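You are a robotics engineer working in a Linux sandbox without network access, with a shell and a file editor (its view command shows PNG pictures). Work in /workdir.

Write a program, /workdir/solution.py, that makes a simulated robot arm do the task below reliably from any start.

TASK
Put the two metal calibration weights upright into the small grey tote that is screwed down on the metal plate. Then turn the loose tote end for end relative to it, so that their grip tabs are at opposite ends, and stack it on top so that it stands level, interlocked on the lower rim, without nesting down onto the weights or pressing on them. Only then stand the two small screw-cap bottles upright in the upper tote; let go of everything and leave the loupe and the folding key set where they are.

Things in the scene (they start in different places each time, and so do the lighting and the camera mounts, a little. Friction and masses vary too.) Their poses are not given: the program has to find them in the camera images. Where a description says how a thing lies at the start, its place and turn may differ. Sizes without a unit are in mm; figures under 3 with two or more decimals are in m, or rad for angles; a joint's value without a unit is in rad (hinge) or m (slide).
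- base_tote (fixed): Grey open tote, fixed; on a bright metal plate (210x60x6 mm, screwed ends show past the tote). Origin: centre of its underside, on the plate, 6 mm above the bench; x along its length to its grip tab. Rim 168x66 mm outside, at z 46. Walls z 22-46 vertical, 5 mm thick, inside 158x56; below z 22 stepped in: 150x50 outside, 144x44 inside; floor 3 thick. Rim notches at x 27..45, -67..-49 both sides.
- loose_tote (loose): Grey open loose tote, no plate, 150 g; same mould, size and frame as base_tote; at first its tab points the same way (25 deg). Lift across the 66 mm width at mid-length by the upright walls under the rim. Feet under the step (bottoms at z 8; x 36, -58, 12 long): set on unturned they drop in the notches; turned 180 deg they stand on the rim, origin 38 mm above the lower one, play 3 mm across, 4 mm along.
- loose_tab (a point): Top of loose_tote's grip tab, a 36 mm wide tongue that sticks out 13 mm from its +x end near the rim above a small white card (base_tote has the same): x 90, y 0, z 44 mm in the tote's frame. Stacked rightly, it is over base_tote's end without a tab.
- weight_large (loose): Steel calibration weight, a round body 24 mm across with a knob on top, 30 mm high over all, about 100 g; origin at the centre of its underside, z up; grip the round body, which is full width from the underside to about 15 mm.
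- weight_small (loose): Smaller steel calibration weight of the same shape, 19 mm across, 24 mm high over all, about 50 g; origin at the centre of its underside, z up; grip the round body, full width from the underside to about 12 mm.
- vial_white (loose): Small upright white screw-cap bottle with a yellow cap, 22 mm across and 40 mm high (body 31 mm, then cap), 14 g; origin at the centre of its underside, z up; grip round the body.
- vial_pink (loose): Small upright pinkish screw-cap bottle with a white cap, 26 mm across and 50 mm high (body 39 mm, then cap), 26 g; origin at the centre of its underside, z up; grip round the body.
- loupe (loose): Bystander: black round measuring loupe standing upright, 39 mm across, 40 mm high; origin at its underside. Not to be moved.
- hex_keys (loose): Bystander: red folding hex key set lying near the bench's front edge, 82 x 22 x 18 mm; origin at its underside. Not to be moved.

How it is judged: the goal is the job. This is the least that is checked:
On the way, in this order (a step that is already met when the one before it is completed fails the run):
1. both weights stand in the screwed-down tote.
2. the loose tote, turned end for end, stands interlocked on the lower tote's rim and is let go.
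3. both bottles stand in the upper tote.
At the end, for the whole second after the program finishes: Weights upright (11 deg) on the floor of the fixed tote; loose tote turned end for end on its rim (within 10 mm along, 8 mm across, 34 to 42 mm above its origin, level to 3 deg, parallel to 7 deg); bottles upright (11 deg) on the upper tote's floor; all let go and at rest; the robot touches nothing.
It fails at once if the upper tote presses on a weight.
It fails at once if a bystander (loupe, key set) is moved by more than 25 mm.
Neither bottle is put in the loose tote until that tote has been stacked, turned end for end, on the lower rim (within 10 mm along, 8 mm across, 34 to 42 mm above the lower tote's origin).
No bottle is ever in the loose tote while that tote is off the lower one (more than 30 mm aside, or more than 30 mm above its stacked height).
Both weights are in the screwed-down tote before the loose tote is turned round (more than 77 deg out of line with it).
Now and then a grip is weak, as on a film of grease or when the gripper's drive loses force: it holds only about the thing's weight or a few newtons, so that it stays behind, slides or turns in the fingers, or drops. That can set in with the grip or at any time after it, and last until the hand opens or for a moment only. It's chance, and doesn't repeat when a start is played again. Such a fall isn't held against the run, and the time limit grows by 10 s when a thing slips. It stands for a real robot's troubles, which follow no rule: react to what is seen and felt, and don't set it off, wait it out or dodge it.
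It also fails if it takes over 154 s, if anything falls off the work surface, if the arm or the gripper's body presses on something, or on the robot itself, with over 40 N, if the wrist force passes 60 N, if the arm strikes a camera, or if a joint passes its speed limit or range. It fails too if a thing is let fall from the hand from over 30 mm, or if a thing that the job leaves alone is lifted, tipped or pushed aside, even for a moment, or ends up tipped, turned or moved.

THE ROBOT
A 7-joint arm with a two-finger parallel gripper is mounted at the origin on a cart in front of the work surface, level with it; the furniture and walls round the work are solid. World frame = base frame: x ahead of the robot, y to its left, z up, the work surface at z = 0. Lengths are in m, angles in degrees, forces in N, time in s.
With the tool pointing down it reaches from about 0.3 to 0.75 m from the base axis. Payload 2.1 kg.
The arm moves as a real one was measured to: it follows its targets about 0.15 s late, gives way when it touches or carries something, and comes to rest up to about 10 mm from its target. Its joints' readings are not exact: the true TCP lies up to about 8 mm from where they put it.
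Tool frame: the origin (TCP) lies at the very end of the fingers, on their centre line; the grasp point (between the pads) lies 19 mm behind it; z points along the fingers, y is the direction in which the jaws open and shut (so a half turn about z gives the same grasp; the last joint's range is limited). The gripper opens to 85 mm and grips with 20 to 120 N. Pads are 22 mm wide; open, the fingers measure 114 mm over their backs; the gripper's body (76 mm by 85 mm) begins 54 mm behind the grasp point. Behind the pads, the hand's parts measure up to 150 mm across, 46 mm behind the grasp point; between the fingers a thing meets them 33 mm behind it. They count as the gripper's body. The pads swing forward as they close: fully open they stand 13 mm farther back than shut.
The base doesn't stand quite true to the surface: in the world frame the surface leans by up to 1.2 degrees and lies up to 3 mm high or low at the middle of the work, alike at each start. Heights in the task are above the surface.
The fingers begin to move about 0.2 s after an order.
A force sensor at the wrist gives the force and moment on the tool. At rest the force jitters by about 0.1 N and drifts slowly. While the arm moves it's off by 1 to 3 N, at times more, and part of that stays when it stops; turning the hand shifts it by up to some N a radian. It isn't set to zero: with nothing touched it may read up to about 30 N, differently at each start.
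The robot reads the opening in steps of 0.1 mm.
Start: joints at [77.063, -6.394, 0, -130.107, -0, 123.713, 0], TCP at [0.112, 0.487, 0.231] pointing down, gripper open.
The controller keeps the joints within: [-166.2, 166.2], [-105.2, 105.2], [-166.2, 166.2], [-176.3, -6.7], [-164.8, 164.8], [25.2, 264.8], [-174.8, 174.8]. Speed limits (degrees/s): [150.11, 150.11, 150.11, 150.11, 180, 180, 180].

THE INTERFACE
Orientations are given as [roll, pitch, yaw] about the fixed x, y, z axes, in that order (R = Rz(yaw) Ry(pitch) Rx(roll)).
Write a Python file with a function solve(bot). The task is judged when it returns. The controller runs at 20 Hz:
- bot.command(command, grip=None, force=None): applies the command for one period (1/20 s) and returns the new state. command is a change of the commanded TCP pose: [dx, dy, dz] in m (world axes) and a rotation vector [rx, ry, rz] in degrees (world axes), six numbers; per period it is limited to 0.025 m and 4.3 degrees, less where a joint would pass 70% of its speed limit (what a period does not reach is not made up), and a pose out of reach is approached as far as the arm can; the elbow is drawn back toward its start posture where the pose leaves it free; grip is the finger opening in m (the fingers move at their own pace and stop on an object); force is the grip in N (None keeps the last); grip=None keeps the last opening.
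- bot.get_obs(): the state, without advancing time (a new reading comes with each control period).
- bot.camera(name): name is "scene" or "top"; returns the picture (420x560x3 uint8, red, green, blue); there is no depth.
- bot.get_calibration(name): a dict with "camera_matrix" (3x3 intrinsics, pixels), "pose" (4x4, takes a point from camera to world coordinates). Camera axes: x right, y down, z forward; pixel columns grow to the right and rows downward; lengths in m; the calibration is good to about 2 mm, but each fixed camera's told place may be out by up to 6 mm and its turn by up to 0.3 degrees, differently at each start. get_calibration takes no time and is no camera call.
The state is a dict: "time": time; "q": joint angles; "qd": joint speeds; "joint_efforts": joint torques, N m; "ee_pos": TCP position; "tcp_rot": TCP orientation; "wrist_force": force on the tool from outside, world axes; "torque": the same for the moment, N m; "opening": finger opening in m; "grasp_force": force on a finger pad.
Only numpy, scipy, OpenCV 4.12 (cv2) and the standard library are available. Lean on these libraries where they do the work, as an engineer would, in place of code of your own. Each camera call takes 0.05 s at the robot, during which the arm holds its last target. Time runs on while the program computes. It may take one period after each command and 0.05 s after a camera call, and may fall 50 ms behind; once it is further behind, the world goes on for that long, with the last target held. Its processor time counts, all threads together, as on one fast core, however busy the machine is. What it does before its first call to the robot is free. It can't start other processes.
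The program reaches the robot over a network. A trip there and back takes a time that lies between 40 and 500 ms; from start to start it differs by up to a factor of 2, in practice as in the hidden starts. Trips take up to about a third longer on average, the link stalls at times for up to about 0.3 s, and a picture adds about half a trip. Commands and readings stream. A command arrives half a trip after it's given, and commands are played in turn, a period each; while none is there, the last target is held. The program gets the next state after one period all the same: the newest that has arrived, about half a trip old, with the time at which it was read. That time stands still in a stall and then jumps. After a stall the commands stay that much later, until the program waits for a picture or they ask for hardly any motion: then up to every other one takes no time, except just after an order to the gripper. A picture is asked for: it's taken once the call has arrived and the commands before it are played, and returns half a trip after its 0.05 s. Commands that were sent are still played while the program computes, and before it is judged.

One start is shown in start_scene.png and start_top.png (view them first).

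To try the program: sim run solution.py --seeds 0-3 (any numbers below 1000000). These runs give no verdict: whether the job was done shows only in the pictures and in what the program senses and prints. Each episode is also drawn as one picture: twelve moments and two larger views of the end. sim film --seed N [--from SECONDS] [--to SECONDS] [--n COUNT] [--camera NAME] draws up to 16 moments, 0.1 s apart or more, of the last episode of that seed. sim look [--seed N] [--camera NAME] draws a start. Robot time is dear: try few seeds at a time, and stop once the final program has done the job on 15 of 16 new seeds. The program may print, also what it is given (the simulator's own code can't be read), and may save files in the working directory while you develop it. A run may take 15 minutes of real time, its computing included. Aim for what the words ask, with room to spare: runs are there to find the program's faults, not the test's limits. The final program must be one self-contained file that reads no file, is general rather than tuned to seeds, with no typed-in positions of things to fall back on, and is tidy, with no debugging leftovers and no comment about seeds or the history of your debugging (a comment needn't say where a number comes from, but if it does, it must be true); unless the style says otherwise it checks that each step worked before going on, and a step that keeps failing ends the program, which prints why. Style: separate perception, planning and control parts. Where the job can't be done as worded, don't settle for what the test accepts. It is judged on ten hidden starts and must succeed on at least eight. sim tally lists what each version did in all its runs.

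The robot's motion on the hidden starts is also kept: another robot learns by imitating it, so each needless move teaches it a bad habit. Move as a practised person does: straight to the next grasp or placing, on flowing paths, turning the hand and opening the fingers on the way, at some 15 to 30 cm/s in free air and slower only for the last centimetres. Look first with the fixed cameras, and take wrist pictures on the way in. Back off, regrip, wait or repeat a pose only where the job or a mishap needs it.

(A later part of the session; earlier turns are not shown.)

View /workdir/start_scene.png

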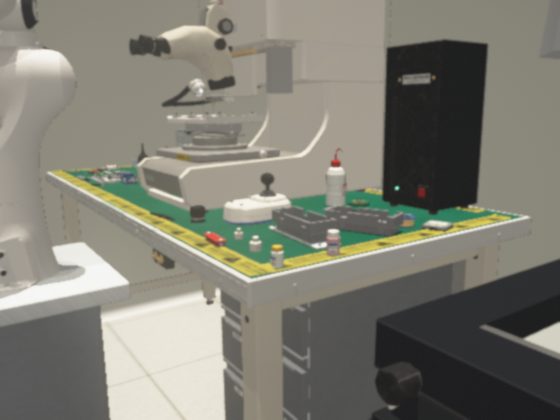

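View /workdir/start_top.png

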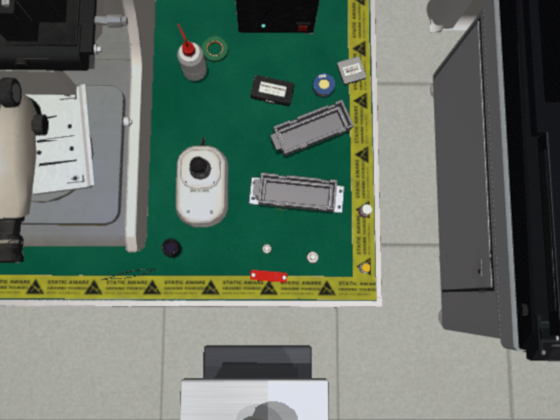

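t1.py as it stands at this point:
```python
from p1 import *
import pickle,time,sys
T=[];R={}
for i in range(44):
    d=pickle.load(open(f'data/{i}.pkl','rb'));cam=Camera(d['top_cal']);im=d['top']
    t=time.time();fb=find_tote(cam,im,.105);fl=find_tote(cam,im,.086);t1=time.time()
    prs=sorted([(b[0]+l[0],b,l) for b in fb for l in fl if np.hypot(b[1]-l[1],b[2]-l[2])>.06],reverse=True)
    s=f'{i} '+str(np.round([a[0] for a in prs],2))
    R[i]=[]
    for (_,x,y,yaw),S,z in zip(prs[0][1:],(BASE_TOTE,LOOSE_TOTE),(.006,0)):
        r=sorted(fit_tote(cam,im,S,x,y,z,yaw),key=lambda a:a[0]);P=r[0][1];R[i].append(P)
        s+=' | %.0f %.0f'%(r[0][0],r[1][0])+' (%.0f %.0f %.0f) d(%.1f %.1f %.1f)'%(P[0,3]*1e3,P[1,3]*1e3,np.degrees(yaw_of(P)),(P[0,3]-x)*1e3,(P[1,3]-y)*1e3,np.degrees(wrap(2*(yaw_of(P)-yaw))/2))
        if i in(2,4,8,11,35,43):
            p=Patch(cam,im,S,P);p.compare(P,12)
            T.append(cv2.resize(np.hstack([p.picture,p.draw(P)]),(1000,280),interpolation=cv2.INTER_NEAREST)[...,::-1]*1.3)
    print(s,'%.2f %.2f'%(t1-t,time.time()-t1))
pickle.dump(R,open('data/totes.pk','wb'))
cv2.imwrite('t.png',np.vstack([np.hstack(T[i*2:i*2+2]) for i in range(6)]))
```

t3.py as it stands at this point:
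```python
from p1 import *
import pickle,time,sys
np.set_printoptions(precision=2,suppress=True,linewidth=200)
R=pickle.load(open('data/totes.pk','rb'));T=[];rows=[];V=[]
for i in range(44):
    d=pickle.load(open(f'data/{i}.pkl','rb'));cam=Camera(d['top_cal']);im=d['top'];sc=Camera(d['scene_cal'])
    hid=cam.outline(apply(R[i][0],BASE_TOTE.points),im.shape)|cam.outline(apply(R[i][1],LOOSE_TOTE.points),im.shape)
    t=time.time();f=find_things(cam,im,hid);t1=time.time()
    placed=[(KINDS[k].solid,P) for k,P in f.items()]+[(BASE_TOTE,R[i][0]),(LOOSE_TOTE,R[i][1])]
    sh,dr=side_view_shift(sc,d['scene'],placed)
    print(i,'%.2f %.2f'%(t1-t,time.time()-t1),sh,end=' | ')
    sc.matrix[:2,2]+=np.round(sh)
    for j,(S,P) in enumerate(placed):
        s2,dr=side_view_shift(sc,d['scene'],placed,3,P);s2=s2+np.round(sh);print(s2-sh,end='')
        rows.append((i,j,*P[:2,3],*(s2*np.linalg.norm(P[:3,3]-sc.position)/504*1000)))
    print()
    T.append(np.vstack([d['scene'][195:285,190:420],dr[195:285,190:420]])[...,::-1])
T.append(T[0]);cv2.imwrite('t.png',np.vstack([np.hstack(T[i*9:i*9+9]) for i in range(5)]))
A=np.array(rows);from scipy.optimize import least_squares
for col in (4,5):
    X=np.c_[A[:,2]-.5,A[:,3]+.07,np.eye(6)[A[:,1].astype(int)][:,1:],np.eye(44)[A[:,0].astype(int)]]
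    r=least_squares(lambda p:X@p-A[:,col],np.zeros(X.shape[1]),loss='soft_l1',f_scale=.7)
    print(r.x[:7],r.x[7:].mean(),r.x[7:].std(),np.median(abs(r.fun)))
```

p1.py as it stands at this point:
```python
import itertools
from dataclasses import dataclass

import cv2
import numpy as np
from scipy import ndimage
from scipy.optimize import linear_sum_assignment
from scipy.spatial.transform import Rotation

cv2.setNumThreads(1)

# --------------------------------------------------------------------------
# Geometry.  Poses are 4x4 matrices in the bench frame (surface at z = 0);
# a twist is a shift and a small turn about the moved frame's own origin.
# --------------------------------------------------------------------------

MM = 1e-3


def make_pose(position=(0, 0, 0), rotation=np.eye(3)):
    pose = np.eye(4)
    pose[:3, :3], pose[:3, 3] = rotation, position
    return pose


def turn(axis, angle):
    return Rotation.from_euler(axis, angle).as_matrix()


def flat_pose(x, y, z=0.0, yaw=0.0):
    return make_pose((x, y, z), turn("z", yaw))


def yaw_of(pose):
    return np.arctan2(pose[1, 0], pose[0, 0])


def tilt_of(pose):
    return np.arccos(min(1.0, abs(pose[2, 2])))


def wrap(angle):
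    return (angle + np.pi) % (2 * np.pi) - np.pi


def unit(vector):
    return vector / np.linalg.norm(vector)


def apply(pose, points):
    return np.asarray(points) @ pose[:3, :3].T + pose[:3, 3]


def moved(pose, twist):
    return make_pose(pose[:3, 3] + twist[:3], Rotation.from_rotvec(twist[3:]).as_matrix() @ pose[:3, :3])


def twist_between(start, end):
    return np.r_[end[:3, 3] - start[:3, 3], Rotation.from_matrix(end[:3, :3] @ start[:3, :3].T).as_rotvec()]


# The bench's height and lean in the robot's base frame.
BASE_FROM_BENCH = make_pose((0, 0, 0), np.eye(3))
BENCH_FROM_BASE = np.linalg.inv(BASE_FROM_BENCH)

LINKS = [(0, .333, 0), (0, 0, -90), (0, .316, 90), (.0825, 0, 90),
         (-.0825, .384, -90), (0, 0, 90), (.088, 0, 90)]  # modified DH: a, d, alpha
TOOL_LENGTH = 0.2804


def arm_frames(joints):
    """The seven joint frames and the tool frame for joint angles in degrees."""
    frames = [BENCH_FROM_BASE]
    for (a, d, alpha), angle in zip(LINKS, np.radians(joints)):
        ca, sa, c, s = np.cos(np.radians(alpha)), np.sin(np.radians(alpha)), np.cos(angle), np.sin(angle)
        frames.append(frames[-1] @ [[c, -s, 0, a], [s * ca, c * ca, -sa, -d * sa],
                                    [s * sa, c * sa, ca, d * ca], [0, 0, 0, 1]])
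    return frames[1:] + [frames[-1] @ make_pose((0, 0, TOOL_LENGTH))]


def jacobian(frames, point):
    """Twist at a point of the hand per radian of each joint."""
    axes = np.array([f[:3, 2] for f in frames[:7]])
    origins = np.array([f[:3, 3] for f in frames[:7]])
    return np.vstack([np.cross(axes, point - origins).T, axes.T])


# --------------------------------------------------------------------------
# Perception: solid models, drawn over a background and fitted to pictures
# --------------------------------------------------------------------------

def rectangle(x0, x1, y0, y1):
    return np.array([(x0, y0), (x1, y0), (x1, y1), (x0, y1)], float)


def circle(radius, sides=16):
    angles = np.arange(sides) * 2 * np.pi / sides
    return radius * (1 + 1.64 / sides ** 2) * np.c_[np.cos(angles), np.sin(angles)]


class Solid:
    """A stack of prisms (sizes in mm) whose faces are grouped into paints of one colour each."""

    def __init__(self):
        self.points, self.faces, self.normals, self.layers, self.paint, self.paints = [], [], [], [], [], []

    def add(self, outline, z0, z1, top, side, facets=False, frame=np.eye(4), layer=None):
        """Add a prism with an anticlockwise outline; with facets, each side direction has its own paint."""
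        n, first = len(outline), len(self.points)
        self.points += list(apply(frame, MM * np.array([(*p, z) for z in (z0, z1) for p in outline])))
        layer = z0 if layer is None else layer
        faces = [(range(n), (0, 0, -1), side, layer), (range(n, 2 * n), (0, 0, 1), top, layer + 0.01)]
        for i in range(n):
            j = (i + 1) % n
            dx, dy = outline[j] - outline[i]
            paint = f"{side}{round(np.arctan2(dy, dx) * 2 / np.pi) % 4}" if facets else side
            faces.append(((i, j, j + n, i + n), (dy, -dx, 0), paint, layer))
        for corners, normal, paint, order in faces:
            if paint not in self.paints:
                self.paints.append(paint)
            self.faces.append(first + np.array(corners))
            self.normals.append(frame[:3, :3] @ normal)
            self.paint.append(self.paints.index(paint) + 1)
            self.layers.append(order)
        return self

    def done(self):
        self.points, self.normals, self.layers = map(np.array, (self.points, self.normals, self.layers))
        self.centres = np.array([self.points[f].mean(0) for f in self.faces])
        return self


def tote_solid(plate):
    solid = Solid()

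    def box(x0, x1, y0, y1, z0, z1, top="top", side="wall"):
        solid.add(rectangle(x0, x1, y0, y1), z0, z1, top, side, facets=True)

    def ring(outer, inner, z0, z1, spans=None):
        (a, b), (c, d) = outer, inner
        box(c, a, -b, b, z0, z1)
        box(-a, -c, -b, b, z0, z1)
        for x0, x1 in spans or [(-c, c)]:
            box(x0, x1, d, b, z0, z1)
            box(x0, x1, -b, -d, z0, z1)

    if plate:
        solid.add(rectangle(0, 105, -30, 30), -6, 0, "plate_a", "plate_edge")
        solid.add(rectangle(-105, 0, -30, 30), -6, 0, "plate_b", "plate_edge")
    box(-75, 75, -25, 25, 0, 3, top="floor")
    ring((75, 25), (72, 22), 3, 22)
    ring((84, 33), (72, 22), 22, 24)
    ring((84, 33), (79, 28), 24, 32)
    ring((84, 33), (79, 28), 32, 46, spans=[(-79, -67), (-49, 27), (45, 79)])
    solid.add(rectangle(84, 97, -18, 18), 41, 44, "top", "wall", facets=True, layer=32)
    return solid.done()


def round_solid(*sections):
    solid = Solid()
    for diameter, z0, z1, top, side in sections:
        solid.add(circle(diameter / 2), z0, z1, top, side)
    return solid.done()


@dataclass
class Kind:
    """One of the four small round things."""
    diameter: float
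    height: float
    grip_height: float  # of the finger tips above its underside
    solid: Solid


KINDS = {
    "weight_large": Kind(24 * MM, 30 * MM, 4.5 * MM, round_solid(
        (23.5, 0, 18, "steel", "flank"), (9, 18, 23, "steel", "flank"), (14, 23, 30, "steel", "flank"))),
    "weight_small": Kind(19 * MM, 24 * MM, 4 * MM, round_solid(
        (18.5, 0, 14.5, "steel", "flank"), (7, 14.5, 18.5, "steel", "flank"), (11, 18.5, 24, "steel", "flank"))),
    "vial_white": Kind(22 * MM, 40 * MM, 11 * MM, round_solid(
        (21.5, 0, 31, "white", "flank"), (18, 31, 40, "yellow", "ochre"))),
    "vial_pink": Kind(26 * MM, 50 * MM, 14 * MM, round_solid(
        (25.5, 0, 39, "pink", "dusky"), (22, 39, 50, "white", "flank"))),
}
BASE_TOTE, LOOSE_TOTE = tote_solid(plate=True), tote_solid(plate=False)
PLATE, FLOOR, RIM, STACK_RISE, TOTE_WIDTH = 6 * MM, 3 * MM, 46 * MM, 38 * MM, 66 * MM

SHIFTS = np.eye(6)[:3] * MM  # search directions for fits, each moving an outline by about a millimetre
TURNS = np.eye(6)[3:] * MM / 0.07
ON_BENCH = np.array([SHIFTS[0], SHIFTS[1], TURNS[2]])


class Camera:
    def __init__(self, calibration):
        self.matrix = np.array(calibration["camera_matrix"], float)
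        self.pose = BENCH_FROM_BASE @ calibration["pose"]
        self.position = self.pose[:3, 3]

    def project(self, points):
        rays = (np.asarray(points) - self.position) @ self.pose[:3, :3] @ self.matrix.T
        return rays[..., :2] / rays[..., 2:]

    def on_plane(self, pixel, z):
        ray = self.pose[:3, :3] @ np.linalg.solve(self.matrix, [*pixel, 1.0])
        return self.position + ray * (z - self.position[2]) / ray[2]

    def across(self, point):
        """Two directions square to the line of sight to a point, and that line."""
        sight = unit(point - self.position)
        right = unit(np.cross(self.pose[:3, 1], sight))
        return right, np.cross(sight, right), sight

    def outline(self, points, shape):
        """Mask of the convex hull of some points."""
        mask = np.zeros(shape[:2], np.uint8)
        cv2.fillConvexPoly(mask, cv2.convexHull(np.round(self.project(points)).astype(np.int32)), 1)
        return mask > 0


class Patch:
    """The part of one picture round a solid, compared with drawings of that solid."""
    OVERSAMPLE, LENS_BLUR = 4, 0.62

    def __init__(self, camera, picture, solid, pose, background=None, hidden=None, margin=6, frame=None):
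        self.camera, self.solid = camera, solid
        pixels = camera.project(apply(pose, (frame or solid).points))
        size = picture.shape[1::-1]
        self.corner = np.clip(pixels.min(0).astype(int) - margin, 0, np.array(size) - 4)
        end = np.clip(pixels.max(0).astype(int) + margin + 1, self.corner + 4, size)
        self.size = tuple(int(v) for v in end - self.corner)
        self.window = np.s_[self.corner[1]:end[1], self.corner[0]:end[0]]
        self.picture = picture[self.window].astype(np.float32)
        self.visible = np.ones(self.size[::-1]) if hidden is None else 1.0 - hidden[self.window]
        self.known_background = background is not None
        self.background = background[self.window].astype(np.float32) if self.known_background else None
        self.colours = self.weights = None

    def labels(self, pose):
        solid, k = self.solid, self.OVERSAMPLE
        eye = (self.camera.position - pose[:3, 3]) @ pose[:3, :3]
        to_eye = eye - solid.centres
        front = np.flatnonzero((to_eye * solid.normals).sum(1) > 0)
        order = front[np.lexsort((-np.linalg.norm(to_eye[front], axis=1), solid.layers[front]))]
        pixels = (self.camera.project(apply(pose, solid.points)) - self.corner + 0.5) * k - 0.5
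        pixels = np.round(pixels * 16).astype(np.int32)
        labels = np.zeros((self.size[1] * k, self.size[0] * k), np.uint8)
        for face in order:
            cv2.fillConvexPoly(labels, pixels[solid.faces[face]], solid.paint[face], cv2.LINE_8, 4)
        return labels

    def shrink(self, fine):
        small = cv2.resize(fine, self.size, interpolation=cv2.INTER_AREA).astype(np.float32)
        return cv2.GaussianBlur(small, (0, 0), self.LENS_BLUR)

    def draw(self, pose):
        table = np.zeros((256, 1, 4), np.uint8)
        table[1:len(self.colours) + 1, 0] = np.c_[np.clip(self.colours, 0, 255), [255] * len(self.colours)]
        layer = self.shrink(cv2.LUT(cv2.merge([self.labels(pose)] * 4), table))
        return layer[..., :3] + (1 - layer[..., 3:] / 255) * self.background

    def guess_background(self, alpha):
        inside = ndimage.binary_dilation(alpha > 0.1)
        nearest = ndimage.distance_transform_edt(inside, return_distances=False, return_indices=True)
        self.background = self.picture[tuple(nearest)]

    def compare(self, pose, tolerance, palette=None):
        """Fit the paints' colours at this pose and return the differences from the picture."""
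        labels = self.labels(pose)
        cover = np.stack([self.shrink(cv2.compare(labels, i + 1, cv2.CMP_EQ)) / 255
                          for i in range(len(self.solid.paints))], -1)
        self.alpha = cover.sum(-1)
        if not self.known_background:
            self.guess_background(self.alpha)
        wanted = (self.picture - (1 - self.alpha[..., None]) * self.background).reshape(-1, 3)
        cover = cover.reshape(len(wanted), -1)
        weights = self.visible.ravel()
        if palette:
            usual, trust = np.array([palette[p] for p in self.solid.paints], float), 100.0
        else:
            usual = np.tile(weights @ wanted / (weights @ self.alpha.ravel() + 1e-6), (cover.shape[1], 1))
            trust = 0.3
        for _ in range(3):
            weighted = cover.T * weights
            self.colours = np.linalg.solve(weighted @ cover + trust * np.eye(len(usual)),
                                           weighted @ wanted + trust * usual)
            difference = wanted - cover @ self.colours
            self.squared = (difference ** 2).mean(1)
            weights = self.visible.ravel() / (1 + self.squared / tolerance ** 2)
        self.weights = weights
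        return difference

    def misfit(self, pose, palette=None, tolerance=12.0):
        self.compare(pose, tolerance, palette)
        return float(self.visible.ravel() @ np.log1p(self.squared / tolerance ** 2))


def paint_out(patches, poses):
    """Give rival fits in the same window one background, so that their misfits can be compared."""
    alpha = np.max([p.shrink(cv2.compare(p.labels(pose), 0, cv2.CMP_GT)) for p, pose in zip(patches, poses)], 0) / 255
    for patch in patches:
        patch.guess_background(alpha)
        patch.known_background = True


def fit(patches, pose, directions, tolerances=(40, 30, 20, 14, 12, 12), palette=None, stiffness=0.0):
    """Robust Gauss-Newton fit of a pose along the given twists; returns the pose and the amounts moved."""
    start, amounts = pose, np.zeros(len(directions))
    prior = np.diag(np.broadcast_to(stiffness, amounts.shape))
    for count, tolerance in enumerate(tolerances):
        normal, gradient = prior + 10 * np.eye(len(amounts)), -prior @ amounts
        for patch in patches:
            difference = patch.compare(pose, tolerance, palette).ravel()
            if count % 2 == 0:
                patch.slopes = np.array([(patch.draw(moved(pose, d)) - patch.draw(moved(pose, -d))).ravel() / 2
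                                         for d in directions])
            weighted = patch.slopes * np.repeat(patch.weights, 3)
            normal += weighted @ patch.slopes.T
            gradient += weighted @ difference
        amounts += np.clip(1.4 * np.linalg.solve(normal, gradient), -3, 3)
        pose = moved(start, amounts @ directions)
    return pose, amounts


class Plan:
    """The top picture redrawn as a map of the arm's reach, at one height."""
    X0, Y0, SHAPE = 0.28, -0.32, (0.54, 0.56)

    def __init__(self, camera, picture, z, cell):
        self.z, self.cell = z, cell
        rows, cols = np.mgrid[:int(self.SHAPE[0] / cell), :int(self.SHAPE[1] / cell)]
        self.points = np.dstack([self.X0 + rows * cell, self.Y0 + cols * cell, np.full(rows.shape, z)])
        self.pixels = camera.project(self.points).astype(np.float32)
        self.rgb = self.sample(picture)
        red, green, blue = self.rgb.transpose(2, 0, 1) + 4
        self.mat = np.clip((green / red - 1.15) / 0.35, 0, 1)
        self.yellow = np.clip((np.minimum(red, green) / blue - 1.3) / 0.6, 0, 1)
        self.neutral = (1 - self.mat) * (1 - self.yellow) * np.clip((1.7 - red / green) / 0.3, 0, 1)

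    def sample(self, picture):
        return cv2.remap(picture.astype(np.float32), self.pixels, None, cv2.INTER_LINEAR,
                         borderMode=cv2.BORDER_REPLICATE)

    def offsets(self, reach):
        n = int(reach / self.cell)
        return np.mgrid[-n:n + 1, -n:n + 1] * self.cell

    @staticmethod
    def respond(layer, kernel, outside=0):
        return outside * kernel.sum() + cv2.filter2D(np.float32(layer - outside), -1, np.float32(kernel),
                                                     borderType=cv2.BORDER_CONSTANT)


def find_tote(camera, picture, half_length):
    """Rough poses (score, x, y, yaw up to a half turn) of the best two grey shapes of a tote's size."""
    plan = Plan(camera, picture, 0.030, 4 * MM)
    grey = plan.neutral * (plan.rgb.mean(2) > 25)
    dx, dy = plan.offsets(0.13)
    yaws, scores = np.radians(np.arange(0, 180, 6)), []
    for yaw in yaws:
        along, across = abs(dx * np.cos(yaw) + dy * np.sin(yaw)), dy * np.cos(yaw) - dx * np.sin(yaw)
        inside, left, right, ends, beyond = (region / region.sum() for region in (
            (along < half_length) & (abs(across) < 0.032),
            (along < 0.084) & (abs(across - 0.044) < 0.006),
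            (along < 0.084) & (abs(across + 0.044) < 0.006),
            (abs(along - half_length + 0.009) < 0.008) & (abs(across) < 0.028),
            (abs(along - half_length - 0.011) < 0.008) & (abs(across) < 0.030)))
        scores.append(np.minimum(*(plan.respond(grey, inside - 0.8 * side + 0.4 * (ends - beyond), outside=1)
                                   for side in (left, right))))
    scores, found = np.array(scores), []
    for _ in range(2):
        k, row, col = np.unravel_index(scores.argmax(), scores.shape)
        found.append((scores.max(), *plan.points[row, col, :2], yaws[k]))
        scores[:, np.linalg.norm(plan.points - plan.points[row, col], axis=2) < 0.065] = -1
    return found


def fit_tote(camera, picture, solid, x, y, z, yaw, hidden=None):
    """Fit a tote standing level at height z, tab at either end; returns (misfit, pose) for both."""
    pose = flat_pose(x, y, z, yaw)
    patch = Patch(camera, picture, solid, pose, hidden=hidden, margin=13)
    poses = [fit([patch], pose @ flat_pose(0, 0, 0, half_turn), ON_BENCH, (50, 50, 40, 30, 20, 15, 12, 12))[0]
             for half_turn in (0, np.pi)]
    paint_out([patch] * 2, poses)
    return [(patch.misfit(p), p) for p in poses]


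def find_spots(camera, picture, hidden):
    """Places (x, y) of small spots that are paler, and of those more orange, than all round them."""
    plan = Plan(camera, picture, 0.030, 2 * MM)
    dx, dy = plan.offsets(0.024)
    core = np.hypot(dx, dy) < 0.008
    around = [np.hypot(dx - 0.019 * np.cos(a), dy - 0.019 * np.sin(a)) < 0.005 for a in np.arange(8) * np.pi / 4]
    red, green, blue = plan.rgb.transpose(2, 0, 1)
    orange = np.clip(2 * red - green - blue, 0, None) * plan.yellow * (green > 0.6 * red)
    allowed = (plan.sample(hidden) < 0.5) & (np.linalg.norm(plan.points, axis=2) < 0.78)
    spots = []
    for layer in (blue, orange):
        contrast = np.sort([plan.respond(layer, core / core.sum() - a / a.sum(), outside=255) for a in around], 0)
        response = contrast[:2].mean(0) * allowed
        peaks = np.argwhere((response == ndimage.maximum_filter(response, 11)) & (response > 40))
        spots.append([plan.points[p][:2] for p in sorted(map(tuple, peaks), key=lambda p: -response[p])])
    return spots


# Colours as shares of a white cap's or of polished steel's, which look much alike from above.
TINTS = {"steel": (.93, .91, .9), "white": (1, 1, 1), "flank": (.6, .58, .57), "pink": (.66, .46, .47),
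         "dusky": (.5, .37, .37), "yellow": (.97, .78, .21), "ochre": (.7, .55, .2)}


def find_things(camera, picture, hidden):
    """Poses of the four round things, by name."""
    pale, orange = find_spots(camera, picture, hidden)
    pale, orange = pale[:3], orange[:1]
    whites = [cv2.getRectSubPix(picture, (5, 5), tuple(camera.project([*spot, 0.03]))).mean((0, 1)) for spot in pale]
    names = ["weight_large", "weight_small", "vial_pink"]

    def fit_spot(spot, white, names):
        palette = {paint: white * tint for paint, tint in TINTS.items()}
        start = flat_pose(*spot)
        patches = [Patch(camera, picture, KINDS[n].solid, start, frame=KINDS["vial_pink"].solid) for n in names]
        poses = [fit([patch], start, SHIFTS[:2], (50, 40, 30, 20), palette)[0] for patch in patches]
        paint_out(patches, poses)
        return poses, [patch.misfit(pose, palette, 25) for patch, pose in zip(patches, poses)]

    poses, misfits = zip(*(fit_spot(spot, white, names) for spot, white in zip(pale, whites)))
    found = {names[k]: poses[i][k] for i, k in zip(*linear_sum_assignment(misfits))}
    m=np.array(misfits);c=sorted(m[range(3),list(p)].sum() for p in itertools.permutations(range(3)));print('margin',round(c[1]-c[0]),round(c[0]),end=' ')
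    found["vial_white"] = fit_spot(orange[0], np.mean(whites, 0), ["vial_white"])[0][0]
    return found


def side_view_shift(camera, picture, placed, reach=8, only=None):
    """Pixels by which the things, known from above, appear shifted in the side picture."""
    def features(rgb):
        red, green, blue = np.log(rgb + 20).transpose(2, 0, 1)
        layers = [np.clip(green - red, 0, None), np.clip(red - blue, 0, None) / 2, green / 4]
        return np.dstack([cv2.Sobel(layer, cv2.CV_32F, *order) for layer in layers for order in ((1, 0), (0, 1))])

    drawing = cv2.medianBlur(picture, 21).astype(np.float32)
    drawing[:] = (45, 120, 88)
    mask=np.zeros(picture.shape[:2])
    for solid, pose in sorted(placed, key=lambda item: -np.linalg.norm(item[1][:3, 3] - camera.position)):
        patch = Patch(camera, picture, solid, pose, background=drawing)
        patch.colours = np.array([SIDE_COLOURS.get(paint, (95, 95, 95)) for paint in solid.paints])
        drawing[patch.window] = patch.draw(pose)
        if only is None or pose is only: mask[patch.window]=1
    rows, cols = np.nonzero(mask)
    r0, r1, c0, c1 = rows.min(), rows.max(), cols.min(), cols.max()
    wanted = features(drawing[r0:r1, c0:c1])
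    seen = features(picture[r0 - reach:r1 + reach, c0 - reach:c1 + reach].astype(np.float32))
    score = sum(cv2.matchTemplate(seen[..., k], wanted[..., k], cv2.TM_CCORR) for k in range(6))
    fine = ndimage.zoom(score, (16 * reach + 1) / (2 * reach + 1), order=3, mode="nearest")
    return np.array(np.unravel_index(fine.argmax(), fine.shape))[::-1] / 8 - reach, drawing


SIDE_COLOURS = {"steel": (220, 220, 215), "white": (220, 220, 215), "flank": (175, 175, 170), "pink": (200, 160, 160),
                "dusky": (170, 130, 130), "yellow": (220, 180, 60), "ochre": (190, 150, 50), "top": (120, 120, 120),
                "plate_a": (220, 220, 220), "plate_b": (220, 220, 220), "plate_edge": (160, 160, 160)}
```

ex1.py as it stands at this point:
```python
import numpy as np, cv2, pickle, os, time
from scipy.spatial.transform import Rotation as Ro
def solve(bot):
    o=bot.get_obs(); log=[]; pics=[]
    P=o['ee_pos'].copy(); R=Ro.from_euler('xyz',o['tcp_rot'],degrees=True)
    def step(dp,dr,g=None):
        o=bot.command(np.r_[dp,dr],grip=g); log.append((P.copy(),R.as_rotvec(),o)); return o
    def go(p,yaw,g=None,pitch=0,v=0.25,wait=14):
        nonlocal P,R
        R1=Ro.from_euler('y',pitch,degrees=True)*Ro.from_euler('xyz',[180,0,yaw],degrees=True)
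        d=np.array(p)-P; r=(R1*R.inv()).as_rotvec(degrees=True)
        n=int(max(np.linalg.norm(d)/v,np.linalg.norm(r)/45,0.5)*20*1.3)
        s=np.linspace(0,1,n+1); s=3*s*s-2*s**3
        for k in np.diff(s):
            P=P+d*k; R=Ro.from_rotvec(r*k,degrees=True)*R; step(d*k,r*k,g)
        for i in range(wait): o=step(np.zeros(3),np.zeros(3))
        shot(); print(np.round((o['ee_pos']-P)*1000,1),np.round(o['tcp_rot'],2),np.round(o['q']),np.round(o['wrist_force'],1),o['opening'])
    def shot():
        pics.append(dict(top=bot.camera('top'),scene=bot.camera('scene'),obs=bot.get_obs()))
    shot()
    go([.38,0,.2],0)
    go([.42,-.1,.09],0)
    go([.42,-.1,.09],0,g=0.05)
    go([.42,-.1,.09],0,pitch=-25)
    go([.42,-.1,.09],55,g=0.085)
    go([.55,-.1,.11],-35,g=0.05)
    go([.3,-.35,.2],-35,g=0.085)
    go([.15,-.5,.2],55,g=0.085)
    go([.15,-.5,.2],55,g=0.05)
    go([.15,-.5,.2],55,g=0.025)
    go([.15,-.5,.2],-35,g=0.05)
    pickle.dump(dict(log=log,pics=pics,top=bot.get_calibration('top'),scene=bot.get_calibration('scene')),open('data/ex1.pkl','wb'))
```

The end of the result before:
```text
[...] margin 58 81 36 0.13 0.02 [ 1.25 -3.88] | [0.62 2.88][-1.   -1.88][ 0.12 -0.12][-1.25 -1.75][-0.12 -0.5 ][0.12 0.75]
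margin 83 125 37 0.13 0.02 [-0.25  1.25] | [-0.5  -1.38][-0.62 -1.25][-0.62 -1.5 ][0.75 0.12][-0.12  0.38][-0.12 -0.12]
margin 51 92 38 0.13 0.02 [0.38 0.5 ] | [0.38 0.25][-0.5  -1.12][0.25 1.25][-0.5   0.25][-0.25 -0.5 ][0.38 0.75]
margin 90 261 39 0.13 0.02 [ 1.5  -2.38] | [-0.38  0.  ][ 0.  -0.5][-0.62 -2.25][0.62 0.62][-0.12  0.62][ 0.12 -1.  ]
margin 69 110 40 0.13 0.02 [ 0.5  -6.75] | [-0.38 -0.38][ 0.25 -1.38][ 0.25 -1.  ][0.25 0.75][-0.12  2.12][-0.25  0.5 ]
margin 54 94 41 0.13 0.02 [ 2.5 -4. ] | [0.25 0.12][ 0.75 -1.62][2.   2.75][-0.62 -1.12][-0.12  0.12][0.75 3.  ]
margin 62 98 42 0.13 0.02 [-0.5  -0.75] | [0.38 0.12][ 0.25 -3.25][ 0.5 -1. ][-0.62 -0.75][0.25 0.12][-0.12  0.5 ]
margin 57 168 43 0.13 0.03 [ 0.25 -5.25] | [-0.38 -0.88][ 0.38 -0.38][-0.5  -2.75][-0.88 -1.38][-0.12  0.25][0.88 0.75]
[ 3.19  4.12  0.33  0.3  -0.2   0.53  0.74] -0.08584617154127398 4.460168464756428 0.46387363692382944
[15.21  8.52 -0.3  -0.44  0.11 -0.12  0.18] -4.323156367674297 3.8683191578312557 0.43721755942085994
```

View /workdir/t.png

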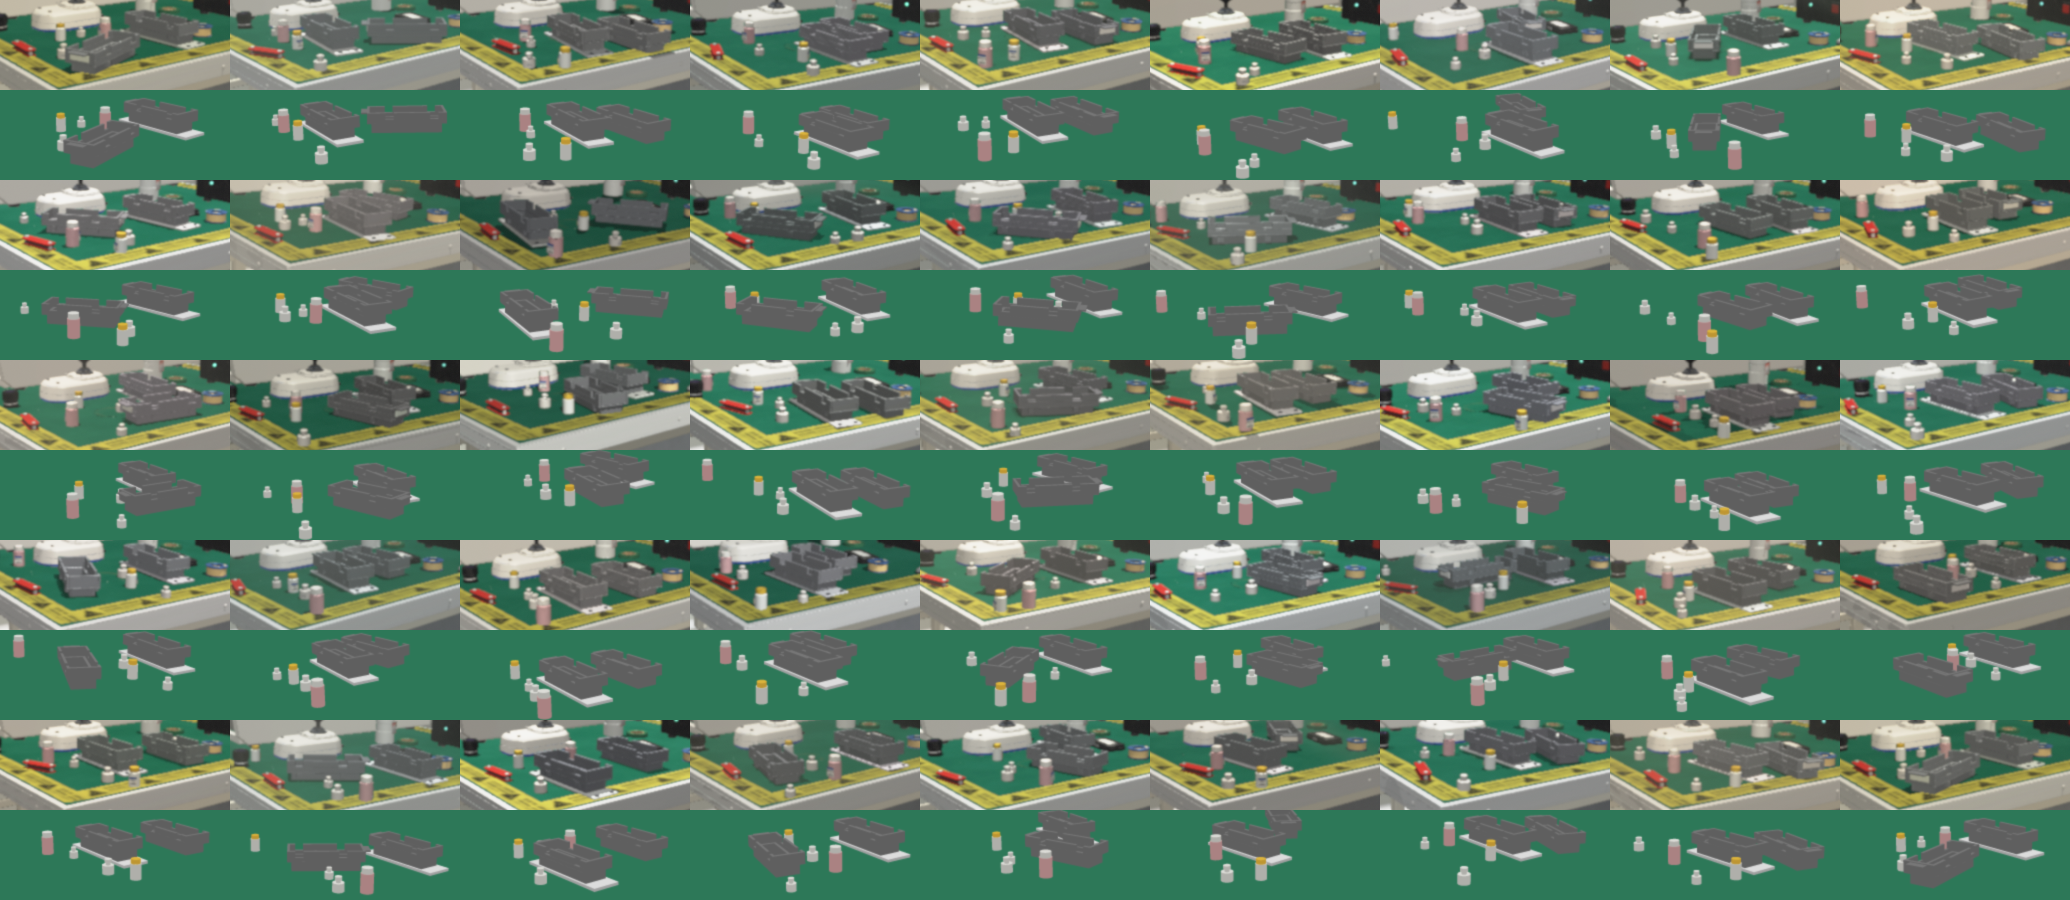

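```bash
cd /workdir; python3 - <<'E'
s=open('p1.py').read()
s=s.replace("make_pose((0, 0, 0), np.eye(3))\nBENCH","make_pose((0, 0, 0.0105), Rotation.from_rotvec((-0.0085, 0.0152, 0)).as_matrix())\nBENCH")
s+='''

def finger_setback(opening):
    """How far the finger tips stand behind the TCP."""
    return 57.2 * MM - np.sqrt((57.5 * MM) ** 2 - (opening / 2 - 5.7 * MM) ** 2)


def hand_solid(opening):
    """The gripper and the flange above it, in the tool frame."""
    solid = Solid()
    sideways = make_pose(rotation=np.array([[0, 0, 1], [1, 0, 0], [0, 1, 0]]))

    def slab(corners, width, paint="black", layer=0):
        outline = cv2.convexHull(np.float32(corners)).reshape(-1, 2).astype(float)
        solid.add(outline, -width / 2, width / 2, paint, paint, frame=sideways, layer=layer)

    def bar(a, b, thickness, width):
        slab(np.vstack([circle(thickness / 2, 6) + a, circle(thickness / 2, 6) + b]), width)

    solid.add(circle(37.5, 24), -173, -122, "black", "black", layer=1)
    solid.add(circle(31.5), -182, -173, "flange", "flange", layer=2)
    solid.add(circle(44), -205, -182, "flange", "flange", layer=3)
    slab([(s * y, z) for s in (-1, 1) for y, z in ((37, -122), (42, -106), (22, -73))], 30)
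    half, tip = opening / 2 / MM, -finger_setback(opening) / MM
    hinge = np.array([half + 7.5, tip - 44.5])
    swing = np.arctan2(hinge[1] + 101.7, hinge[0] - 13.2) - np.arctan2(44, 37)
    crank = np.array([30.6, -107.7]) + turn("z", swing)[:2, :2] @ (31.5, -3.8)
    for mirror in np.array([(1, 1), (-1, 1)]):
        bar(mirror * (13.2, -101.7), mirror * hinge, 12, 33)
        bar(mirror * (30.6, -107.7), mirror * crank, 12, 12)
        bar(mirror * crank, mirror * (hinge + (18, -6.5)), 11, 27)
        bar(mirror * hinge, mirror * (hinge + (18, -6.5)), 11, 22)
        slab(mirror * rectangle(half + 5, half + 14, tip - 44, tip - 5), 15)
        slab(mirror * rectangle(half, half + 7, tip - 37.5, tip), 22, "pad")
    return solid.done()
'''
open('p1.py','w').write(s)
E
export OPENBLAS_NUM_THREADS=1; python3 t1.py >/dev/null 2>&1; python3 t3.py 2>&1 | tail -2
cat > t4.py <<'E'
from p1 import *
import pickle,time
np.set_printoptions(precision=2,suppress=True,linewidth=200)
d=pickle.load(open('data/ex1.pkl','rb'));sc=Camera(d['scene']);tc=Camera(d['top']);T=[];U=[]
for k,x in enumerate(d['pics'][1:]):
    o=x['obs'];fr=arm_frames(o['q']);P=fr[-1];S=hand_solid(o['opening'])
    r,dn,si=sc.across(P[:3,3]);D=np.array([[*r,0,0,0],[*dn,0,0,0],[0,0,0,*(si/.1)]])*MM
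    t=time.time();p=Patch(sc,x['scene'],S,P,d['pics'][0]['scene'],margin=10);Q,a=fit([p],P,D,(80,80,60,40,30,20,15,15));print(k,a,time.time()-t,p.colours.ravel())
    if k in(1,4,5,7,9,10):
        p.compare(Q,12);T.append(cv2.resize(np.hstack([p.picture,p.draw(Q),128+p.picture-p.draw(Q)]),(1000,600),interpolation=cv2.INTER_CUBIC)[...,::-1])
    if k<6:
        u,v=tc.project(apply(fr[6],(0,0,-.08)));im=cv2.resize(cv2.getRectSubPix(x['top'],(81,81),(u,v)),None,fx=7,fy=7,interpolation=cv2.INTER_NEAREST)
        cv2.circle(im,(283,283),3,(255,0,0),-1);U.append(im[...,::-1])
cv2.imwrite('t.png',np.vstack([np.hstack(T[i*2:i*2+2]) for i in range(3)]))
cv2.imwrite('u.png',np.vstack([np.hstack(U[i*3:i*3+3]) for i in range(2)]))
E
python3 t4.py 2>&1 | grep -v WARN
```

View /workdir/t.png

View /workdir/u.png

```text
[ 2.18  2.04  0.1   0.15 -0.28  0.39  0.47] 0.643837664173604 4.4807084265324955 0.4022004301668276
[ 3.27  3.89 -0.27 -0.19  0.19  0.    0.25] -1.094343157355647 3.8347795097811623 0.3091410591863656
0 [-8.4  -0.93  1.45] 0.05070185661315918 [ 57.01  57.27  56.64 174.05 170.38 162.59  69.26  68.51  65.96]
1 [-7.04  0.83 -0.29] 0.04991865158081055 [ 64.81  64.7   62.89 183.25 179.35 171.04  83.61  83.87  78.85]
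2 [-7.44  1.29  0.21] 0.048545122146606445 [ 63.7   63.74  62.1  183.22 179.34 171.03  82.23  82.82  78.31]
3 [-8.27  1.09  0.76] 0.0630183219909668 [ 63.61  63.66  61.84 178.43 174.78 166.75  66.24  66.52  62.67]
4 [-8.28  1.74  0.98] 0.05950760841369629 [ 65.29  65.33  63.85 178.01 174.23 166.16 130.36 130.51 125.29]
5 [-8.8   1.5   1.56] 0.04245114326477051 [ 66.38  66.07  64.58 169.08 165.51 157.92 131.11 135.33 130.19]
6 [-4.82 -0.13 -0.17] 0.08068561553955078 [ 58.98  59.21  58.97 162.04 158.67 151.41 146.38 146.46 141.01]
7 [-3.79  1.04 -0.21] 0.17409944534301758 [ 58.19  58.9   58.91 173.   169.34 161.52 129.34 130.21 125.31]
8 [-3.89  0.66 -0.12] 0.17015624046325684 [ 57.78  58.52  58.59 173.58 169.94 162.11 131.91 132.39 127.22]
9 [-3.72  1.03 -0.1 ] 0.1584458351135254 [ 57.55  58.25  58.35 173.26 169.61 161.8  127.74 129.2  124.37]
10 [-2.46 -1.66 -0.87] 0.12287569046020508 [ 56.12  56.6   56.43 163.11 159.75 152.36 135.45 136.   130.95]
```

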